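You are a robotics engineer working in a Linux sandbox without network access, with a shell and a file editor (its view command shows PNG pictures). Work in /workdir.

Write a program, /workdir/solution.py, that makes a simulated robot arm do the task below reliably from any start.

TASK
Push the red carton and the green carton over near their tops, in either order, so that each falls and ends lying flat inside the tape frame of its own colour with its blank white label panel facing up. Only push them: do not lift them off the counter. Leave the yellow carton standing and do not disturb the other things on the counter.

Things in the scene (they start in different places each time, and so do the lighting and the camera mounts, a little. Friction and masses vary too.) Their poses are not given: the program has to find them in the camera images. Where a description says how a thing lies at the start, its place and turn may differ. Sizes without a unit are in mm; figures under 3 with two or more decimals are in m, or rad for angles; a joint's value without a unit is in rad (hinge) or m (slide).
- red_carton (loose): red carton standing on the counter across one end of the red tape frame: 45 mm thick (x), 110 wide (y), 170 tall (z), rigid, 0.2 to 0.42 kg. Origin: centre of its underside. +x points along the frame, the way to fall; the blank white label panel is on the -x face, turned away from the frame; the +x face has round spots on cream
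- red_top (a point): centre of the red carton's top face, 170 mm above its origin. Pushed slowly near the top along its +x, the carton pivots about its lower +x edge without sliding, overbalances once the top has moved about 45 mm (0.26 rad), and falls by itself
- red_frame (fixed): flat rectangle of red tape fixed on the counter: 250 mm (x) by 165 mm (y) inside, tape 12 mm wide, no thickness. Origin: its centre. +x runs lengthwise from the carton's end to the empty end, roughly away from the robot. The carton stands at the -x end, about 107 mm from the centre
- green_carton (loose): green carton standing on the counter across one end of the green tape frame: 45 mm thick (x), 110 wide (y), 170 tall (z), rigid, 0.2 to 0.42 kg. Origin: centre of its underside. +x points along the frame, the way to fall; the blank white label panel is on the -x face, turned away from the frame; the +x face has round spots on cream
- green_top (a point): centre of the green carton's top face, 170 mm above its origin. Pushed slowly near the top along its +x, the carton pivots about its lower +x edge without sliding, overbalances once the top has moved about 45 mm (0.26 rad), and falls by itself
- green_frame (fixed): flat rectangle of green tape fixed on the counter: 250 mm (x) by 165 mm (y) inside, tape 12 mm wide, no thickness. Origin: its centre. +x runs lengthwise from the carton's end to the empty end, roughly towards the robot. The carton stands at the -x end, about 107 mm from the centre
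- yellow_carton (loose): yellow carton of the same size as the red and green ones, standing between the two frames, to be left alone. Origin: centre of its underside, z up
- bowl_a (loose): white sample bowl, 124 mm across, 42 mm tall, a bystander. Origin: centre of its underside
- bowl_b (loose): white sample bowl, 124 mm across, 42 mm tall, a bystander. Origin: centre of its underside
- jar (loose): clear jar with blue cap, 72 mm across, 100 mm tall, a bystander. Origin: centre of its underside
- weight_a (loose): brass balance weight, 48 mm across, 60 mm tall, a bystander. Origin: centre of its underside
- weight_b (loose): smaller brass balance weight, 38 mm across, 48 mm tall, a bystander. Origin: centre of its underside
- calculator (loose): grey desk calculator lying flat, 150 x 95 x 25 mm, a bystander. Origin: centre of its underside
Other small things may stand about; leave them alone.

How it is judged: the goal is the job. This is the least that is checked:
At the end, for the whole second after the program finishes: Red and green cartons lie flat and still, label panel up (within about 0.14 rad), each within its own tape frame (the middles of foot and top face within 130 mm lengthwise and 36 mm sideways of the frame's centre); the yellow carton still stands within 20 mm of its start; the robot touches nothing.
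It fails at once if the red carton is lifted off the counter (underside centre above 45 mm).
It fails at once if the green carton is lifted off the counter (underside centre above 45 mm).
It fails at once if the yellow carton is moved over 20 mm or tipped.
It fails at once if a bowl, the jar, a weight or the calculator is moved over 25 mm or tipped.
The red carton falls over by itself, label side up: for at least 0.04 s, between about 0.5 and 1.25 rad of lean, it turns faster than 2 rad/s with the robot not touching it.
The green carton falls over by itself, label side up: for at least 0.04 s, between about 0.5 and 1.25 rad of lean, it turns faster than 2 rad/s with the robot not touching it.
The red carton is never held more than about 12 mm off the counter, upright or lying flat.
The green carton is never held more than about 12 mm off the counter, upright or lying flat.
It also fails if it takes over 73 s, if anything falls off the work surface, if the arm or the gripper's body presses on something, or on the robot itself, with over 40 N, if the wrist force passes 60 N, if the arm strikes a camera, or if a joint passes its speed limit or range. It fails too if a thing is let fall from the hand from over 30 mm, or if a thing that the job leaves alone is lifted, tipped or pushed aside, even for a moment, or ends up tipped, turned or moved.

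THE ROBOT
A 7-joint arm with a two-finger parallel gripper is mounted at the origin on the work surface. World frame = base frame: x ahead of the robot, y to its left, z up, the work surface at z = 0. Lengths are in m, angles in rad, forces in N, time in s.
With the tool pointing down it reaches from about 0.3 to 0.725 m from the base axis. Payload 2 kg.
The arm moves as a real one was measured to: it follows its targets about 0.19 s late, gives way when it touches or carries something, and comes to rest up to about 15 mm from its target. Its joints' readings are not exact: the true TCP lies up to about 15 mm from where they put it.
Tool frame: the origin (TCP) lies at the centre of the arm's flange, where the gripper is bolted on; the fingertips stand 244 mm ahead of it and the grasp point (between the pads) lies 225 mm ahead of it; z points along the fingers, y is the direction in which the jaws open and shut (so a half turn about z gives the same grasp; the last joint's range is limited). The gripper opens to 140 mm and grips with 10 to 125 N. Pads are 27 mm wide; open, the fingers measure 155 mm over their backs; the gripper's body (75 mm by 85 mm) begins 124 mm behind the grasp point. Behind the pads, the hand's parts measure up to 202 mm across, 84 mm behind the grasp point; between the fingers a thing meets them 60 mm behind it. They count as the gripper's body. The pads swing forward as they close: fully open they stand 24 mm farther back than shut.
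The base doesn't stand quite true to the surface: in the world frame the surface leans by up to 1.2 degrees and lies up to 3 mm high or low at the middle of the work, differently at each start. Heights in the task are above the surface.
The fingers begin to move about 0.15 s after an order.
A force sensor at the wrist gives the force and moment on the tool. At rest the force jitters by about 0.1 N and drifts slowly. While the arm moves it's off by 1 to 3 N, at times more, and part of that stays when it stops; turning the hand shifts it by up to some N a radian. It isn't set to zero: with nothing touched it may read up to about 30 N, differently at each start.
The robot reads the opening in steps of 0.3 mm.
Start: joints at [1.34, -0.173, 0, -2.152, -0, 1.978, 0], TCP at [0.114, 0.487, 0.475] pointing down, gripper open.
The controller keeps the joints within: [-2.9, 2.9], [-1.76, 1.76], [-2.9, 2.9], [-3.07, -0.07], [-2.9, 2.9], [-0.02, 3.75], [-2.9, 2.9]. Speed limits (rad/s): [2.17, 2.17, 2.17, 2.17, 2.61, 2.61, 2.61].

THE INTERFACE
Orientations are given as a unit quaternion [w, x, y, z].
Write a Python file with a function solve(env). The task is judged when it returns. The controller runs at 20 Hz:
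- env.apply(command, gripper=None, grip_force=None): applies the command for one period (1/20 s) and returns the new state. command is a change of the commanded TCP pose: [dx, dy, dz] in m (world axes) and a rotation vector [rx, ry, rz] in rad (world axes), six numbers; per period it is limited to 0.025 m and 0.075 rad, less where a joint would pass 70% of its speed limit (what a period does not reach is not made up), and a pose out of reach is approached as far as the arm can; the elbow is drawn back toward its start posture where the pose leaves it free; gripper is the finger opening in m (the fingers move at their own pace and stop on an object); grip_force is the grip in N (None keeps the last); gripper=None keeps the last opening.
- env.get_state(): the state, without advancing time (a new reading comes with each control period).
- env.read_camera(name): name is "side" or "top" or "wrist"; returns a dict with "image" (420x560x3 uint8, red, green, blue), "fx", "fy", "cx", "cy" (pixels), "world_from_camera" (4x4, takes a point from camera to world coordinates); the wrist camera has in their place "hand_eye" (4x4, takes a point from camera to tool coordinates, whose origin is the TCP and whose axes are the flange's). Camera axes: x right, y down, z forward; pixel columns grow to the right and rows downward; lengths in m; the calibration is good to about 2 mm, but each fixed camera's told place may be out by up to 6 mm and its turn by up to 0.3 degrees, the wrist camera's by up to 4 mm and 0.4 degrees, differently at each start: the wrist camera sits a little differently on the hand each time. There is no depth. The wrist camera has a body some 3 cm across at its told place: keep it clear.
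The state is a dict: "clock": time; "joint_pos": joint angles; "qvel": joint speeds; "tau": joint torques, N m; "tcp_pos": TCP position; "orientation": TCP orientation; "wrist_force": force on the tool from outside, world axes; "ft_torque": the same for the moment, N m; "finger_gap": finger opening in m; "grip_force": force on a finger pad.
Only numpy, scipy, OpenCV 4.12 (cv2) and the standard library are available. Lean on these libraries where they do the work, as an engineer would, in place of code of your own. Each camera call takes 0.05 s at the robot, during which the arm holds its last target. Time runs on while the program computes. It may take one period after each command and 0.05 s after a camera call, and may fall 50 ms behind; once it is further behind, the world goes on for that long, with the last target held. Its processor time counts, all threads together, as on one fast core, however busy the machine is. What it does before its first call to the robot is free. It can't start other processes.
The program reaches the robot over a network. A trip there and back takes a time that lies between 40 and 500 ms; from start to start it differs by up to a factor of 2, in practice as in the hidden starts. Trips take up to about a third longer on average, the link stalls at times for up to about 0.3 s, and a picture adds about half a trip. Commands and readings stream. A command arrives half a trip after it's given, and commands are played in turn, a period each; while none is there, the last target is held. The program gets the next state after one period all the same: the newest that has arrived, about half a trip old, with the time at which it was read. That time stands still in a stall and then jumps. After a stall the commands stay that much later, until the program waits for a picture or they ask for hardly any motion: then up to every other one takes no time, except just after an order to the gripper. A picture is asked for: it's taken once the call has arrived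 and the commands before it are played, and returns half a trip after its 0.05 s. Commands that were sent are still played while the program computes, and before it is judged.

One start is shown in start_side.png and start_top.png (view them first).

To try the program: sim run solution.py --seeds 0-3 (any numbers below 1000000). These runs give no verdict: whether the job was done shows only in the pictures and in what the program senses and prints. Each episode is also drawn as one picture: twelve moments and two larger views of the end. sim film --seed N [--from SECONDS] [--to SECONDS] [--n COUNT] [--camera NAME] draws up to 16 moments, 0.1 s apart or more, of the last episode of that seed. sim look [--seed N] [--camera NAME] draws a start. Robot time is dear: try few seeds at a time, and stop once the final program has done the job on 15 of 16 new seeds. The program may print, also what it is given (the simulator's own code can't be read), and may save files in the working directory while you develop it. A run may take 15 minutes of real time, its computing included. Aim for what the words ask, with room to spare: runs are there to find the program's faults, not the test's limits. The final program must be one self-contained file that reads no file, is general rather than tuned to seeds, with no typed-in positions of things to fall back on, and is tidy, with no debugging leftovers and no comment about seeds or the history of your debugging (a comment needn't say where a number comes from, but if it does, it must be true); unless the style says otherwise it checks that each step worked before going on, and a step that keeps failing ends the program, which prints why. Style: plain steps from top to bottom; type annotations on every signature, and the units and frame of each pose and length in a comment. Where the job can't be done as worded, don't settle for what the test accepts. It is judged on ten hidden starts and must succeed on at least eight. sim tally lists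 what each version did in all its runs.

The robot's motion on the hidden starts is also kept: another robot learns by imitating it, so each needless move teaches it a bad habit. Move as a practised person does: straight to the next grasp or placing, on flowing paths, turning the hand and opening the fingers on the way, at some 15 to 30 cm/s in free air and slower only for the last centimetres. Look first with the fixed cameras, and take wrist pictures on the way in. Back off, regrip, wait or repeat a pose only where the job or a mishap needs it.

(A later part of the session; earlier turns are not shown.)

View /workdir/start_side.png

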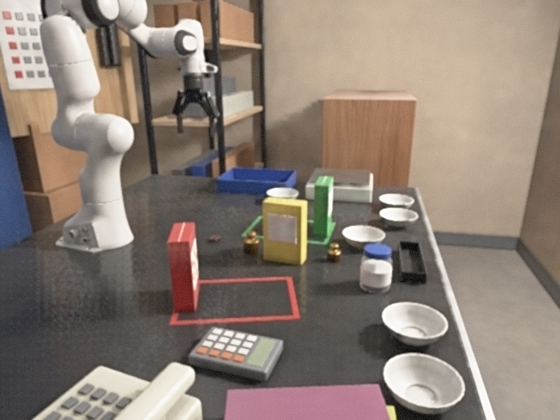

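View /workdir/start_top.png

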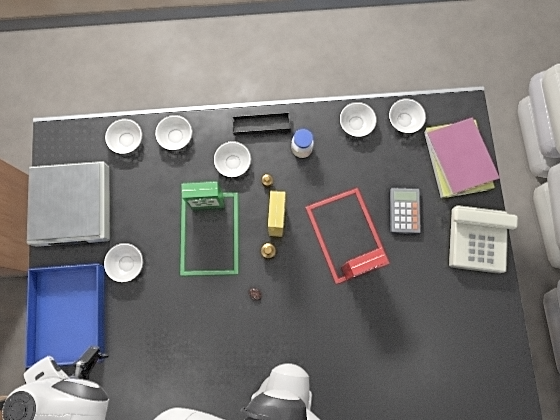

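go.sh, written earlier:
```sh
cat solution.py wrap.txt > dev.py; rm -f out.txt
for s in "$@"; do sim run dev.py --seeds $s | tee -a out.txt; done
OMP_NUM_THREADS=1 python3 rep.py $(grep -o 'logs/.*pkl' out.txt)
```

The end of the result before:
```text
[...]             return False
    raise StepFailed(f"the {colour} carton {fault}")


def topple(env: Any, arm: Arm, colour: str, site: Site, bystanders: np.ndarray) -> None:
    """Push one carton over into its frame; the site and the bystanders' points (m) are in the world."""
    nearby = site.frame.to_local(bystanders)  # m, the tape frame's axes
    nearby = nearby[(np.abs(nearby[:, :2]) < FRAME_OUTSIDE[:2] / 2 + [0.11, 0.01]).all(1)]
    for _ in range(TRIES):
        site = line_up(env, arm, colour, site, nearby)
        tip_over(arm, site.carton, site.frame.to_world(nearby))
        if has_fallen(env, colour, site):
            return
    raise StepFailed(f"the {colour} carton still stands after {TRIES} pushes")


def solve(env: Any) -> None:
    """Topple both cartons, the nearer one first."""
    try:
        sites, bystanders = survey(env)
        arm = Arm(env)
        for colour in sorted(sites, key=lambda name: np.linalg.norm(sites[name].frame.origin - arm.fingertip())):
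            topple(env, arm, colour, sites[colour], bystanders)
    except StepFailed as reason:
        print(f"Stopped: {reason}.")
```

```bash
cd /workdir && cat go.sh && cat solution.py && sim tally
```

```text
cat solution.py wrap.txt > dev.py; rm -f out.txt
for s in "$@"; do sim run dev.py --seeds $s | tee -a out.txt; done
OMP_NUM_THREADS=1 python3 rep.py $(grep -o 'logs/.*pkl' out.txt)
"""Push the red and the green carton over into their tape frames.

The top camera finds the frames and whatever stands near them. For each carton the hand
comes in above and behind it, measures it with the wrist camera, tips it with the back of
the shut fingers and, once risen again, checks that it lies label up inside its frame.
A carton that would fall on something is first slid clear by a push near its foot; if the
frame has no clear place for it, it is left standing.

Units are m, rad, s and N. "World" is the robot's base frame. A carton's or a tape frame's
own axes have their origin on the counter under its centre, x along the fall and z up.
"""
from dataclasses import dataclass
from itertools import product
from typing import Any

import cv2
import numpy as np
from scipy.interpolate import make_interp_spline
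from scipy.ndimage import convolve1d, map_coordinates
from scipy.optimize import least_squares
from scipy.signal.windows import hann
from scipy.spatial.transform import Rotation

# The things: sizes in m along their own axes.
STANDING = np.array([0.045, 0.110, 0.170])
LYING = STANDING[::-1]
FRAME_INSIDE = np.array([0.250, 0.165, 0.0])
FRAME_OUTSIDE = FRAME_INSIDE + [0.024, 0.024, 0.0]
CARTON_IN_FRAME = -0.107  # m, along the tape frame's x
CALCULATOR = np.array([0.150, 0.095, 0.025])  # x towards its display, y towards its white keys
CALCULATOR_FROM_KEYS = (0.019, 0.032)  # m, own axes: its centre from that of its column of orange keys
JAR_HEIGHT, BOWL_HEIGHT, SMALL_HEIGHT = 0.100, 0.042, 0.025  # m above the counter

# The robot.
PERIOD = 0.05  # s
FINGERTIP = np.array([0.0, 0.0, 0.244])  # m, tool frame, fingers shut
FINGER_THICKNESS = 0.0075  # m, from the tool's axis to the back of a shut finger
UPRIGHT_REACH = 0.70  # m from the base axis; farther out the hand leans
MAX_TWIST = 2.6  # rad between the hand's heading and the arm's, short of the last joint's limit
MAX_FORCE = 15.0  # N of change at the wrist within one move
MAX_LAG = 0.04  # m that the fingertips' reading may trail the command when a move counts as done
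TRAVEL_SPEED, NEAR_SPEED, PUSH_SPEED, CREEP_SPEED = 0.25, 0.16, 0.07, 0.03  # m/s
TURN_SPEED = 0.6  # rad/s

# The pushes: lengths in m along the standing carton's axes.
TOUCH = STANDING[0] / 2 + FINGER_THICKNESS  # of the fingertips from its centre at first contact
TRAVEL_HEIGHT = STANDING[2] + 0.055
DROP_HEIGHT = STANDING[2] + 0.030  # from here the fingers go straight down, past any carton behind
PUSH_HEIGHT = STANDING[2] - 0.022
LOOK_ASIDE = 0.035  # short of the push line, so that the fingers do not hide the carton
RUN_UP = 0.030  # between finger and carton at the end of a descent
STROKE = 0.065  # well past the 0.045 at which the carton overbalances
STROKE_RISE = 0.006  # the pushed edge rises this much as the carton pivots
FOLLOW_THROUGH = 0.030  # further forward while the hand rises
FINGER_SPACE = np.array([RUN_UP + 2 * FINGER_THICKNESS, 0.030, 0.0])  # what they need behind the carton
SLIDE_HEIGHT = 0.028  # low enough for the carton to slide instead of tipping
SLIDE_LEAN = 0.40  # rad; keeps the hand's links off the carton while the tips slide it
THING_MARGIN, TAPE_MARGIN = 0.008, 0.004  # a carton that has less room than this is slid first
AMPLE_MARGIN = 0.018  # more room than this is not worth a longer slide

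# Seeing.
MIN_SATURATION = {"red": 0.15, "green": 0.08, "yellow": 0.22, "orange": 0.04, "blue": 0.15, "brown": 0.17}
# Pixels (column, row) round the shut hand in the wrist picture; it mirrors the cartons' colours.
HAND = np.array([[0, 420], [0, 355], [135, 278], [178, 272], [182, 250], [216, 228], [262, 228], [265, 274],
                 [305, 278], [475, 420]])
LABEL_AREA = 10000  # pixels; a label takes up less of a wrist picture than this
STRICTNESS = (1.0, 1.4, 0.75)  # factors on the saturation for a wrist picture and its retakes
TRIES = 3


class StepFailed(Exception):
    """A step did not work and the program has to end."""


@dataclass(frozen=True)
class Pose:
    """A thing that rests on the counter."""

    origin: np.ndarray  # m, world: centre of its underside
    yaw: float  # rad, world: heading of its x axis

    def axes(self) -> np.ndarray:
        """Its axes as columns, world."""
        cos, sin = np.cos(self.yaw), np.sin(self.yaw)
        return np.array([[cos, -sin, 0.0], [sin, cos, 0.0], [0.0, 0.0, 1.0]])

    def to_world(self, points: np.ndarray | list) -> np.ndarray:
        """Points in m, from its own axes to the world."""
        return points @ self.axes().T + self.origin

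    def to_local(self, points: np.ndarray) -> np.ndarray:
        """Points in m, from the world to its own axes."""
        return (points - self.origin) @ self.axes()

    def moved(self, x: float, y: float = 0.0, turn: float = 0.0) -> "Pose":
        """The pose (world) after a shift (m, own axes) and a turn (rad)."""
        return Pose(self.to_world([x, y, 0.0]), self.yaw + turn)

    def corners(self, size: np.ndarray) -> np.ndarray:
        """Corners (m, world) of a box of this size (m, own axes) at this pose."""
        return self.to_world(np.array(list(product((-0.5, 0.5), (-0.5, 0.5), (0, 1)))) * size)


@dataclass(frozen=True)
class Site:
    """A tape frame and its carton: poses in the world."""

    frame: Pose
    carton: Pose

    def shifted(self, shift: np.ndarray) -> "Site":
        """Both moved by the same shift (m, world)."""
        return Site(*(Pose(pose.origin + shift, pose.yaw) for pose in (self.frame, self.carton)))


@dataclass(frozen=True)
class View:
    """A picture and the camera that took it."""

    image: np.ndarray  # red, green, blue
    intrinsics: np.ndarray  # 3x3, pixels
    world_from_camera: np.ndarray  # 4x4, m

    def project(self, points: np.ndarray) -> np.ndarray:
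        """Pixels (column, row) of points (m, world)."""
        axes, centre = self.world_from_camera[:3, :3], self.world_from_camera[:3, 3]
        rays = (points - centre) @ axes @ self.intrinsics.T
        return rays[:, :2] / rays[:, 2:]

    def at_height(self, pixels: np.ndarray, height: float) -> np.ndarray:
        """Points (m, world) seen at these pixels, given their height (m, world)."""
        axes, centre = self.world_from_camera[:3, :3], self.world_from_camera[:3, 3]
        rays = np.c_[pixels, np.ones(len(pixels))] @ np.linalg.inv(self.intrinsics).T @ axes.T
        return centre + rays * (height - centre[2]) / rays[:, 2:]

    def outline(self, pose: Pose, size: np.ndarray) -> np.ndarray:
        """The polygon (pixels) round a box of this pose (world) and size (m)."""
        corners = self.project(pose.corners(size))
        return corners[cv2.convexHull(corners.astype(np.float32), returnPoints=False).ravel()]

    def paint(self, site: Site, size: np.ndarray) -> np.ndarray:
        """How a site (world) with a carton of this size (m) would look: 1 tape, 2 carton, else 0."""
        canvas = np.zeros(self.image.shape[:2], np.uint8)
        for pose, box, value in ((site.frame, FRAME_OUTSIDE, 1), (site.frame, FRAME_INSIDE, 0), (site.carton, size, 2)):
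            cv2.fillConvexPoly(canvas, np.round(self.outline(pose, box)).astype(np.int32), value)
        return canvas


# ---------------------------------------------------------------- pictures

def read_tool_pose(env: Any) -> tuple[np.ndarray, Rotation]:
    """The TCP's position (m, world) and orientation (world) as the robot reads them."""
    state = env.get_state()
    return np.array(state["tcp_pos"]), Rotation.from_quat(state["orientation"], scalar_first=True)


def take_picture(env: Any, camera: str) -> View:
    """Take a picture and place its camera in the world."""
    position_before, orientation_before = read_tool_pose(env)
    shot = env.read_camera(camera)
    intrinsics = np.array([[shot["fx"], 0, shot["cx"]], [0, shot["fy"], shot["cy"]], [0, 0, 1]])
    if camera != "wrist":
        return View(shot["image"], intrinsics, np.array(shot["world_from_camera"]))
    # The arm is still settling, and the picture falls between the readings before and after it.
    position_after, orientation_after = read_tool_pose(env)
    weights = [0.4, 0.6]
    world_from_tool = np.eye(4)  # m
    world_from_tool[:3, :3] = Rotation.concatenate([orientation_before, orientation_after]).mean(weights).as_matrix()
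    world_from_tool[:3, 3] = np.average([position_before, position_after], axis=0, weights=weights)
    return View(shot["image"], intrinsics, world_from_tool @ shot["hand_eye"])


def colour_mask(image: np.ndarray, colour: str, strictness: float = 1.0) -> np.ndarray:
    """1 where a pixel has the colour, else 0. Brass counts as yellow; pink and orange are not red."""
    red, green, blue = cv2.split(image.astype(np.float32))
    strength = {"red": red - np.maximum(green, blue) - np.abs(green - blue),
                "green": green - np.maximum(red, blue),
                "yellow": np.minimum(red, green) - blue,
                "orange": np.minimum(red - green - np.abs(green - blue), green - blue),
                "blue": blue - np.maximum(red, green),
                "brown": red - np.minimum(green, blue)}[colour]
    brightness = np.maximum.reduce([red, green, blue]) + 30  # the offset keeps dark noise out
    return np.uint8(strength > strictness * MIN_SATURATION[colour] * brightness)


def square(side: int) -> np.ndarray:
    """A square kernel, side in pixels."""
    return np.ones((side, side), np.uint8)


def pixels_of(mask: np.ndarray) -> np.ndarray:
    """The set pixels (column, row) of a mask."""
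    return np.argwhere(mask)[:, ::-1]


def largest_patch(mask: np.ndarray, bridge: int) -> np.ndarray:
    """The largest part of a mask, counting pieces less than `bridge` pixels apart as one."""
    _, patches = cv2.connectedComponents(cv2.dilate(mask, square(bridge)))
    return mask & (patches == np.bincount(patches[mask > 0], minlength=1).argmax())


# ---------------------------------------------------------------- the top camera

def fit_site_from_top(view: View, colour: str) -> Site | None:
    """The tape frame of this colour, with its carton at the usual place in it (world)."""
    mask = largest_patch(colour_mask(view.image, colour), bridge=15)
    carton = cv2.morphologyEx(cv2.morphologyEx(mask, cv2.MORPH_CLOSE, square(5)), cv2.MORPH_OPEN, square(9))
    tape = mask > cv2.dilate(carton, square(5))
    if not carton.any() or tape.sum() < 400:
        return None
    tape_points = view.at_height(pixels_of(tape), 0.0)  # m, world
    centre = cv2.minAreaRect(tape_points[:, :2].astype(np.float32))[0]  # m, world
    fall = tape_points.mean(0) - view.at_height(pixels_of(carton), STANDING[2] / 2).mean(0)  # m, world

    def off_tape(x_y_yaw: np.ndarray) -> np.ndarray:
        """Distance (m) of each tape point from the middle of the tape, for a pose in the world."""
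        local = Pose(np.r_[x_y_yaw[:2], 0.0], x_y_yaw[2]).to_local(tape_points)
        return (np.abs(local) - (FRAME_INSIDE + FRAME_OUTSIDE) / 4)[:, :2].max(1)

    fit = least_squares(off_tape, [*centre, np.arctan2(fall[1], fall[0])], loss="cauchy", f_scale=0.008)
    if np.mean(np.abs(fit.fun) < 0.012) < 0.6:
        return None
    frame = Pose(np.r_[fit.x[:2], 0.0], fit.x[2])
    return Site(frame, frame.moved(CARTON_IN_FRAME))


def find_calculator(view: View, sites: list[Site]) -> np.ndarray:
    """Points (m, world) under the calculator, if it lies near a site (world), from a top picture.

    Its grey body hardly shows on the counter, so it is placed by its column of orange keys.
    """
    near_yellow = cv2.dilate(colour_mask(view.image, "yellow"), square(7))  # beside red tape it blurs to orange
    orange = cv2.morphologyEx(np.uint8(colour_mask(view.image, "orange") > near_yellow), cv2.MORPH_OPEN, square(3))
    nearby = np.zeros_like(orange)
    for site in sites:
        cv2.fillConvexPoly(nearby, np.int32(view.outline(site.frame, FRAME_OUTSIDE + [0.2, 0.3, 0.0])), 1)
    keys = view.at_height(pixels_of(largest_patch(orange & nearby, bridge=7)), CALCULATOR[2])  # m, world
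    if len(keys) < 40:
        return np.empty((0, 3))
    along_x, along_y = cv2.fitLine(keys[:, :2].astype(np.float32), cv2.DIST_L2, 0, 0.01, 0.01).ravel()[:2]
    column = Pose(keys.mean(0) * [1, 1, 0], np.arctan2(along_y, along_x))  # world
    if not 0.07 < np.ptp(column.to_local(keys)[:, 0]) < 0.12:  # m: the length of the whole column
        return np.empty((0, 3))
    body = np.mgrid[-0.5:0.5:31j, -0.5:0.5:20j, 1:2].reshape(3, -1).T * CALCULATOR  # m, its own axes
    either_way = [column.moved(0.0, turn=turn).moved(*CALCULATOR_FROM_KEYS).to_world(body) for turn in (0, np.pi)]
    whiteness = view.image.min(2)
    return max(either_way, key=lambda points: map_coordinates(whiteness, view.project(points).T[::-1], order=0).mean())


def find_bystanders(view: View, sites: list[Site]) -> np.ndarray:
    """Points (m, world) that other things take up, from a top picture.

    Each kind is told by its colour and placed by its height. The tall ones come first, so
    that their sides are not taken for something lower.
    """
    painted = np.maximum.reduce([view.paint(site, STANDING) for site in sites])
    tape = cv2.dilate(np.uint8(painted == 1), square(7))
    explained = cv2.dilate(np.uint8(painted == 2), square(9))
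    yellow = cv2.morphologyEx(colour_mask(view.image, "yellow"), cv2.MORPH_CLOSE, square(3))
    small = yellow | (colour_mask(view.image, "brown") > tape)
    whiteness = view.image.min(2)
    white_rims = np.uint8((whiteness > 125) & (whiteness - cv2.erode(whiteness, square(5)) > 70)) > tape

    found = [find_calculator(view, sites)]
    for mask, height, solid in ((largest_patch(yellow, bridge=1), STANDING[2], True),
                                (colour_mask(view.image, "blue"), JAR_HEIGHT, False),
                                (small, SMALL_HEIGHT, True),
                                (white_rims, BOWL_HEIGHT, False)):
        _, patches = cv2.connectedComponents(np.uint8(mask > explained))
        points = view.at_height(pixels_of((patches > 0) & (np.bincount(patches.ravel())[patches] > 25)), height)
        if solid:  # its colour reaches down to the counter
            feet = view.project(points - [0.0, 0.0, height - 0.008])
            points = points[map_coordinates(mask, feet.T[::-1], order=0) > 0]
        found.append(points)
        sides = np.zeros_like(explained)
        for share in np.linspace(0, 1, 5):
            columns, rows = np.round(view.project(points * [1, 1, share])).astype(int).T
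            sides[rows.clip(0, sides.shape[0] - 1), columns.clip(0, sides.shape[1] - 1)] = 1
        explained |= cv2.dilate(sides, square(5))
    return np.vstack(found)


# ---------------------------------------------------------------- the wrist camera

def silhouette(image: np.ndarray, colour: str, strictness: float, hidden: np.ndarray) -> np.ndarray:
< truncated lines 289-402 >
...l = things[things[:, 2] - carton.origin[2] > (JAR_HEIGHT + STANDING[2]) / 2]  # m, world
    aims = []
    for aside in (0.0, 0.015, -0.015, 0.030, -0.030):  # m
        fingers = carton.moved(-(STANDING[0] + FINGER_SPACE[0]) / 2, aside)  # world
        aims.append((carton.moved(0.0, aside), room_to_things(fingers, FINGER_SPACE, tall)))
        if aims[-1][1] >= AMPLE_MARGIN:
            break
    return max(aims, key=lambda aim: aim[1])


def least_room(frame: Pose, carton: Pose, things: np.ndarray) -> float:
    """The least room (m) for the fingers and the fallen carton if it is tipped from here (all world)."""
    lying = landing(carton)
    return min(room_to_tape(frame, lying), room_to_things(lying, LYING, things), best_aim(carton, things)[1])


def is_clear(site: Site, things: np.ndarray) -> bool:
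    """Whether the site's carton can be tipped well clear of its tape and the things (m; all world)."""
    lying = landing(site.carton)
    room = min(room_to_things(lying, LYING, things), best_aim(site.carton, things)[1])  # m
    return room >= THING_MARGIN and room_to_tape(site.frame, lying) >= TAPE_MARGIN


def best_slide(site: Site, things: np.ndarray) -> tuple[Pose, float]:
    """The pose (world) within one slide that leaves most room among the things (m, world), and that room (m)."""
    def room_at(goal: Pose) -> float:
        """The least room (m) for standing at a goal (world) and being tipped from there."""
        return min(least_room(site.frame, goal, things), room_to_things(goal, STANDING, things), AMPLE_MARGIN)

    def effort(goal: Pose) -> float:
        """The room (m) that a slide to a goal (world) must gain to be worth its length and turn."""
        return 0.03 * np.linalg.norm(goal.origin - site.carton.origin) + 0.01 * abs(goal.yaw - site.carton.yaw)

    options = product(np.arange(0.008, 0.05, 0.003), np.linspace(-0.5, 0.5, 7), np.linspace(-0.09, 0.09, 7))
    goals = (site.carton.moved(-back, back * slant, turn) for back, slant, turn in options)  # world
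    best = max(goals, key=lambda goal: room_at(goal) - effort(goal))
    return best, room_at(best)


# ---------------------------------------------------------------- moving

class Arm:
    """Streams fingertip paths, with the fingers shut, and keeps track of the commanded pose."""

    def __init__(self, env: Any) -> None:
        self.env = env
        self.position, self.orientation = read_tool_pose(env)  # commanded TCP: m, world

    def fingertip(self) -> np.ndarray:
        """The commanded place of the fingertips: m, world."""
        return self.position + self.orientation.apply(FINGERTIP)

    def way_to(self, goal: np.ndarray) -> np.ndarray:
        """From the fingertips, as the robot reads them, to a goal: m, world."""
        position, orientation = read_tool_pose(self.env)
        return goal - position - orientation.apply(FINGERTIP)

    def step(self, position: np.ndarray, orientation: Rotation, free_force: np.ndarray) -> None:
        """Command a TCP pose (m, world) for one period; the wrist force (N, world) must stay near free_force."""
        turn = (orientation * self.orientation.inv()).as_rotvec()  # rad, world
        state = self.env.apply(np.r_[position - self.position, turn], gripper=0.0)
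        self.position, self.orientation = position, orientation
        if np.linalg.norm(state["wrist_force"] - free_force) > MAX_FORCE:
            raise StepFailed("the hand ran into something")

    def sweep(self, waypoints: np.ndarray, orientations: list[Rotation], speeds: list[float]) -> None:
        """Lead the fingertips past waypoints (m, world), each with its orientation (world) and speed (m/s).

        Smoothing the timed path rounds its corners and eases its start and end.
        """
        points = np.vstack([self.fingertip(), waypoints])  # m, world
        keys = Rotation.concatenate([self.orientation, *orientations])
        turns = (keys * self.orientation.inv()).as_rotvec()  # rad, world: from the present orientation
        tip_travel, tcp_travel, angles = (np.linalg.norm(np.diff(values, axis=0), axis=1)  # m, m, rad
                                          for values in (points, points - keys.apply(FINGERTIP), turns))
        durations = np.max([tip_travel / speeds, tcp_travel / speeds, angles / TURN_SPEED], axis=0).clip(PERIOD)  # s
        arrivals = np.r_[0, np.cumsum(durations)]  # s
        times = np.arange(-3, arrivals[-1] / PERIOD + 5) * PERIOD  # s
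        path = make_interp_spline(arrivals, np.c_[points, turns], k=1)(times.clip(0, arrivals[-1]))
        path = convolve1d(path, hann(11) / hann(11).sum(), axis=0, mode="nearest")
        free_force = np.array(self.env.get_state()["wrist_force"])
        for fingertip, orientation in zip(path[:, :3], Rotation.from_rotvec(path[:, 3:]) * self.orientation):
            self.step(fingertip - orientation.apply(FINGERTIP), orientation, free_force)
        for _ in range(round(2.0 / PERIOD)):
            if np.linalg.norm(self.way_to(points[-1])) < MAX_LAG:
                return
            self.step(self.position, self.orientation, free_force)
        raise StepFailed("the hand does not arrive where it was sent")

    def creep(self, goal: np.ndarray) -> None:
        """Bring the fingertips to a goal (m, world) by the robot's readings, making up for the arm's give."""
        free_force = np.array(self.env.get_state()["wrist_force"])
        for _ in range(round(6.0 / PERIOD)):
            error = self.way_to(goal)  # m, world
            distance = np.linalg.norm(error)
            if distance < 0.003:
                return
            gain = min(1.3, CREEP_SPEED / distance)  # 1/s, low enough for the arm's delay
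            self.step(self.position + gain * error * PERIOD, self.orientation, free_force)
        raise StepFailed("the hand cannot reach the place from which to slide the carton")


def heading_across(carton: Pose, present: Rotation) -> float:
    """The hand's heading (rad, world) nearest its present one that turns a finger's back to a carton (world)."""
    across = carton.axes()[:, 1]
    across *= np.sign(across @ present.apply([1, 0, 0]))
    return np.arctan2(across[1], across[0])


def tipping_orientation(carton: Pose, present: Rotation) -> Rotation:
    """The hand's orientation (world) for tipping a carton (world): upright where the reach allows."""
    behind = carton.to_world([-TOUCH - RUN_UP, 0, 0])  # m, world
    bearing = np.arctan2(behind[1], behind[0])  # rad, world
    heading = np.clip(heading_across(carton, present), bearing - MAX_TWIST, bearing + MAX_TWIST)
    lean = np.arcsin(np.clip((np.hypot(*behind[:2]) - UPRIGHT_REACH) / FINGERTIP[2], 0, 0.5))
    lean_outwards = Rotation.from_rotvec(lean * np.array([np.sin(bearing), -np.cos(bearing), 0]))
    return lean_outwards * Rotation.from_euler("xz", [np.pi, heading])


# ---------------------------------------------------------------- the steps

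def survey(env: Any) -> tuple[dict[str, Site], np.ndarray]:
    """Both sites (world) and the points that bystanders take up (m, world), from the top camera."""
    for _ in range(TRIES):
        view = take_picture(env, "top")
        sites = {colour: fit_site_from_top(view, colour) for colour in ("red", "green")}
        if all(sites.values()):
            return sites, find_bystanders(view, list(sites.values()))
    raise StepFailed("the top camera does not show both frames with their cartons")


def approach(arm: Arm, carton: Pose) -> None:
    """Travel above the cartons to where the wrist camera sees this one (pose in the world)."""
    orientation = tipping_orientation(carton, arm.orientation)
    above = carton.to_world([[-TOUCH - RUN_UP, 0, TRAVEL_HEIGHT]])  # m, world
    lookout = above + orientation.apply([LOOK_ASIDE, 0, 0])  # m, world
    is_near = np.linalg.norm(lookout - arm.fingertip()) < 0.2  # m
    arm.sweep(lookout, [orientation], [NEAR_SPEED if is_near else TRAVEL_SPEED])


def measure(env: Any, colour: str, guess: Site) -> Site:
    """The frame and its standing carton (world) from the wrist camera, given a guess (world)."""
    for strictness in STRICTNESS:
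        site = fit_site_from_wrist(take_picture(env, "wrist"), colour, guess, STANDING, strictness)
        if site:
            return site
    raise StepFailed(f"the wrist camera does not show the {colour} carton standing")


def slide(arm: Arm, carton: Pose, goal: Pose) -> None:
    """Slide a standing carton back to a goal (both world) by pushing near the foot of its front."""
    lean_away = Rotation.from_rotvec(SLIDE_LEAN * goal.axes()[:, 1])
    leaning = lean_away * Rotation.from_euler("xz", [np.pi, heading_across(goal, arm.orientation)])  # world
    upright = arm.orientation  # world
    back = goal.to_local(carton.origin)  # m, the goal's axes
    # Pushing in line with the carton's centre keeps it from turning off the finger's flat edge.
    contact = np.array([TOUCH, back[1] / back[0] * STANDING[0] / 2, SLIDE_HEIGHT])  # m, the carton's axes
    start = goal.to_world(contact + back + [0.008, 0, 0])  # m, world
    ready = goal.to_world(contact + back + [0.020, 0, 0])  # m, world
    above = goal.to_world(back + [TOUCH + RUN_UP, contact[1], TRAVEL_HEIGHT])  # m, world
    arm.sweep(np.array([above, ready]), [upright, leaning], [NEAR_SPEED, NEAR_SPEED])
    arm.creep(start)
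    arm.creep(goal.to_world(contact))
    arm.sweep(np.array([ready, above]), [leaning, upright], [NEAR_SPEED, NEAR_SPEED])


def line_up(env: Any, arm: Arm, colour: str, guess: Site, nearby: np.ndarray) -> Site:
    """Come to the carton and see to it that it will land clear; returns its site (world).

    `guess` is in the world; `nearby` holds the bystanders' points in m along the tape frame's axes.
    """
    for slides_left in range(TRIES, -1, -1):
        approach(arm, guess.carton)
        site = measure(env, colour, guess)
        if is_clear(site, site.frame.to_world(nearby)):
            return site
        site = measure(env, colour, site)  # a tight place needs a picture with the arm at rest
        things = site.frame.to_world(nearby)  # m, world
        room = least_room(site.frame, site.carton, things)  # m
        goal, room_at_goal = best_slide(site, things)
        if is_clear(site, things) or room_at_goal < max(room, 0) + 0.003 or not slides_left:
            break
        print(f"The {colour} carton has {room * 1000:.0f} mm of room to fall: sliding it first.")
        slide(arm, site.carton, goal)
        guess = Site(site.frame, goal)
    if room < 0:
        raise StepFailed(f"the {colour} carton cannot be tipped into its frame without hitting something")
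    return site


def tip_over(arm: Arm, carton: Pose, things: np.ndarray) -> None:
    """Dip behind a carton, clear of the things (m; both world), push it near its top and rise, in one sweep."""
    aim, _ = best_aim(carton, things)  # world
    waypoints = [[-TOUCH - RUN_UP, 0, DROP_HEIGHT],  # m, the aim's axes
                 [-TOUCH - RUN_UP, 0, PUSH_HEIGHT],
                 [-TOUCH, 0, PUSH_HEIGHT],
                 [-TOUCH + STROKE, 0, PUSH_HEIGHT + STROKE_RISE],
                 [-TOUCH + STROKE + FOLLOW_THROUGH, 0, TRAVEL_HEIGHT]]
    speeds = [NEAR_SPEED, NEAR_SPEED, PUSH_SPEED, PUSH_SPEED, NEAR_SPEED]
    arm.sweep(aim.to_world(waypoints), [arm.orientation] * len(waypoints), speeds)


def has_fallen(env: Any, colour: str, before: Site) -> bool:
    """Whether the carton of this site (world) now lies label up in its frame; False if it still stands."""
    fault = "is seen neither standing nor lying label up"
    for strictness in STRICTNESS:
        view = take_picture(env, "wrist")
        site = fit_site_from_wrist(view, colour, Site(before.frame, landing(before.carton)), LYING, strictness)
        if site and label_is_up(view, site.carton):
            room = room_to_tape(site.frame, site.carton)  # m
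            if room >= 0:
                print(f"The {colour} carton lies label up, {room * 1000:.0f} mm clear of its tape.")
                return True
            fault = f"lies {-room * 1000:.0f} mm over the inner edge of its tape"
        elif fit_site_from_wrist(view, colour, before, STANDING, strictness):
            return False
    raise StepFailed(f"the {colour} carton {fault}")


def topple(env: Any, arm: Arm, colour: str, site: Site, bystanders: np.ndarray) -> None:
    """Push one carton over into its frame; the site and the bystanders' points (m) are in the world."""
    nearby = site.frame.to_local(bystanders)  # m, the tape frame's axes
    nearby = nearby[(np.abs(nearby[:, :2]) < FRAME_OUTSIDE[:2] / 2 + [0.11, 0.01]).all(1)]
    for _ in range(TRIES):
        site = line_up(env, arm, colour, site, nearby)
        tip_over(arm, site.carton, site.frame.to_world(nearby))
        if has_fallen(env, colour, site):
            return
    raise StepFailed(f"the {colour} carton still stands after {TRIES} pushes")


def solve(env: Any) -> None:
    """Topple both cartons, the nearer one first."""
    try:
        sites, bystanders = survey(env)
        arm = Arm(env)
        for colour in sorted(sites, key=lambda name: np.linalg.norm(sites[name].frame.origin - arm.fingertip())):
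            topple(env, arm, colour, sites[colour], bystanders)
    except StepFailed as reason:
        print(f"Stopped: {reason}.")
version 1, grab.py: 2 runs, on seeds 0-1; peak wrist force 0 N, highest fall 0 mm, largest shift of a thing to be left alone 0 mm
version 2, grab.py: 11 runs, on seeds 2-11,104; peak wrist force 0 N, highest fall 0 mm, largest shift of a thing to be left alone 0 mm
version 3, dev.py: 2 runs, on seeds 7-8; peak wrist force 1 N, highest fall 0 mm, largest shift of a thing to be left alone 0 mm
version 4, dev.py: 3 runs, on seeds 7-9; peak wrist force 2 N, highest fall 6 mm, largest shift of a thing to be left alone 3 mm
version 5, dev.py: 3 runs, on seeds 7,9,105; peak wrist force 5 N, highest fall 0 mm, largest shift of a thing to be left alone 0 mm
version 6, dev.py: 4 runs, on seeds 101,105,140-141; peak wrist force 2 N, highest fall 0 mm, largest shift of a thing to be left alone 0 mm
version 7, dev.py: 3 runs, on seeds 104,139-140; peak wrist force 2 N, highest fall 0 mm, largest shift of a thing to be left alone 0 mm
version 8, dev.py: 6 runs, on seeds 2000-2005; peak wrist force 2 N, highest fall 4 mm, largest shift of a thing to be left alone 4 mm
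version 9, dev.py: 18 runs, on seeds 2000,2002,3000-3015; peak wrist force 2 N, highest fall 0 mm, largest shift of a thing to be left alone 0 mm
version 10, dev.py: 2 runs, on seeds 142,3015; peak wrist force 19 N, highest fall 3 mm, largest shift of a thing to be left alone 244 mm
version 11, dev.py: 1 runs, on seeds 142; peak wrist force 16 N, highest fall 0 mm, largest shift of a thing to be left alone 15 mm
version 12, dev.py: 1 runs, on seeds 142; peak wrist force 2 N, highest fall 0 mm, largest shift of a thing to be left alone 0 mm
The program as it stands hasn't run.
```

```bash
cd /workdir && sim run solution.py --seeds 4000-4003
```

```text
seed 4000: ran (13.14 s)
  peaks (forces smoothed over 0.04 s; joint_speed as a share of its limit): {'wrist_N': 1.64, 'joint_speed': 0.34}
  printed:
    The green carton lies label up, 27 mm clear of its tape.
    The red carton lies label up, 17 mm clear of its tape.
seed 4001: ran (13.08 s)
  peaks (forces smoothed over 0.04 s; joint_speed as a share of its limit): {'wrist_N': 1.7, 'joint_speed': 0.34}
  printed:
    The green carton lies label up, 22 mm clear of its tape.
    The red carton lies label up, 18 mm clear of its tape.
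seed 4002: ran (13.14 s)
  peaks (forces smoothed over 0.04 s; joint_speed as a share of its limit): {'wrist_N': 1.73, 'joint_speed': 0.28}
  printed:
    The green carton lies label up, 25 mm clear of its tape.
    The red carton lies label up, 20 mm clear of its tape.
seed 4003: ran (12.95 s)
  peaks (forces smoothed over 0.04 s; joint_speed as a share of its limit): {'wrist_N': 1.63, 'joint_speed': 0.26}
  printed:
    The red carton lies label up, 21 mm clear of its tape.
    The green carton lies label up, 19 mm clear of its tape.
seed 4000 drawn, picture: /workdir/pics/film_60_4000.png
seed 4001 drawn, picture: /workdir/pics/film_60_4001.png
seed 4002 drawn, picture: /workdir/pics/film_60_4002.png
seed 4003 drawn, picture: /workdir/pics/film_60_4003.png
4 run
```

View /workdir/pics/film_60_4000.png

```bash
cd /workdir && sim run solution.py --seeds 4004-4009
```

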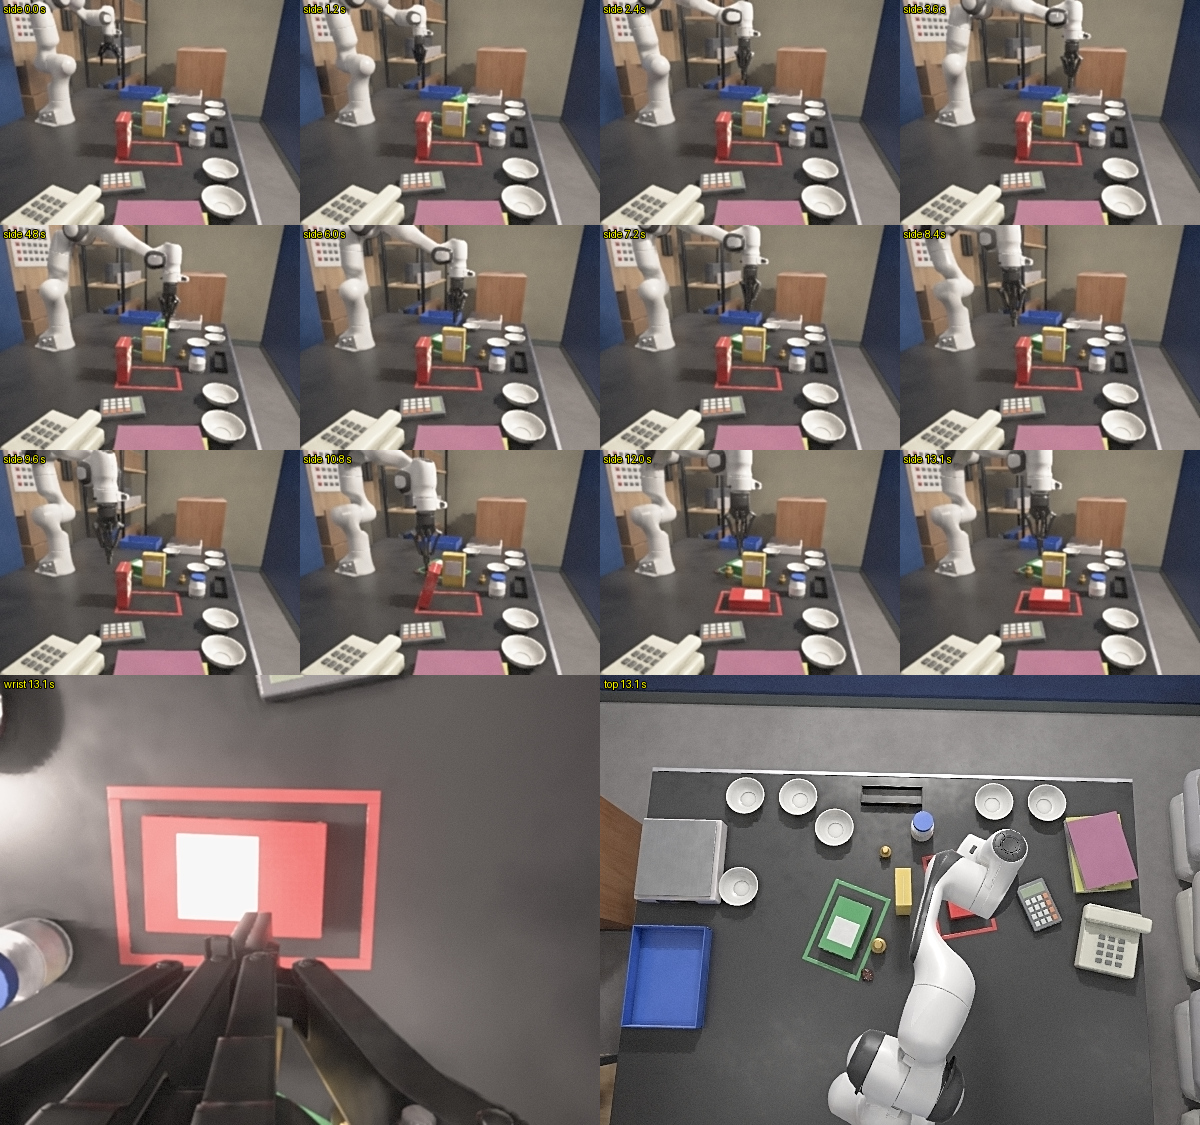

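```text
seed 4004: ran (11.92 s)
  peaks (forces smoothed over 0.04 s; joint_speed as a share of its limit): {'wrist_N': 1.63, 'joint_speed': 0.29}
  printed:
    The red carton lies label up, 23 mm clear of its tape.
    The green carton lies label up, 24 mm clear of its tape.
seed 4005: ran (12.49 s)
  peaks (forces smoothed over 0.04 s; joint_speed as a share of its limit): {'wrist_N': 1.67, 'joint_speed': 0.3}
  printed:
    The red carton lies label up, 19 mm clear of its tape.
    The green carton lies label up, 21 mm clear of its tape.
seed 4006: ran (5.53 s, 0.17 s of it while the program computed)
  peaks (forces smoothed over 0.04 s; joint_speed as a share of its limit): {'wrist_N': 1.62, 'joint_speed': 0.41}
  printed:
    Stopped: the green carton cannot be tipped into its frame without hitting something.
seed 4007: ran (13.22 s)
  peaks (forces smoothed over 0.04 s; joint_speed as a share of its limit): {'wrist_N': 1.63, 'joint_speed': 0.31}
  printed:
    The green carton lies label up, 23 mm clear of its tape.
    The red carton lies label up, 24 mm clear of its tape.
seed 4008: ran (13.22 s)
  peaks (forces smoothed over 0.04 s; joint_speed as a share of its limit): {'wrist_N': 1.54, 'joint_speed': 0.27}
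  printed:
    The green carton lies label up, 24 mm clear of its tape.
    The red carton lies label up, 20 mm clear of its tape.
seed 4009: ran (12.72 s)
  peaks (forces smoothed over 0.04 s; joint_speed as a share of its limit): {'wrist_N': 1.61, 'joint_speed': 0.29}
  printed:
    The green carton lies label up, 26 mm clear of its tape.
    The red carton lies label up, 21 mm clear of its tape.
seed 4004 drawn, picture: /workdir/pics/film_66_4004.png
seed 4005 drawn, picture: /workdir/pics/film_66_4005.png
seed 4006 drawn, picture: /workdir/pics/film_66_4006.png
seed 4007 drawn, picture: /workdir/pics/film_66_4007.png
seed 4008 drawn, picture: /workdir/pics/film_66_4008.png
seed 4009 drawn, picture: /workdir/pics/film_66_4009.png
6 run
```

View /workdir/pics/film_66_4006.png

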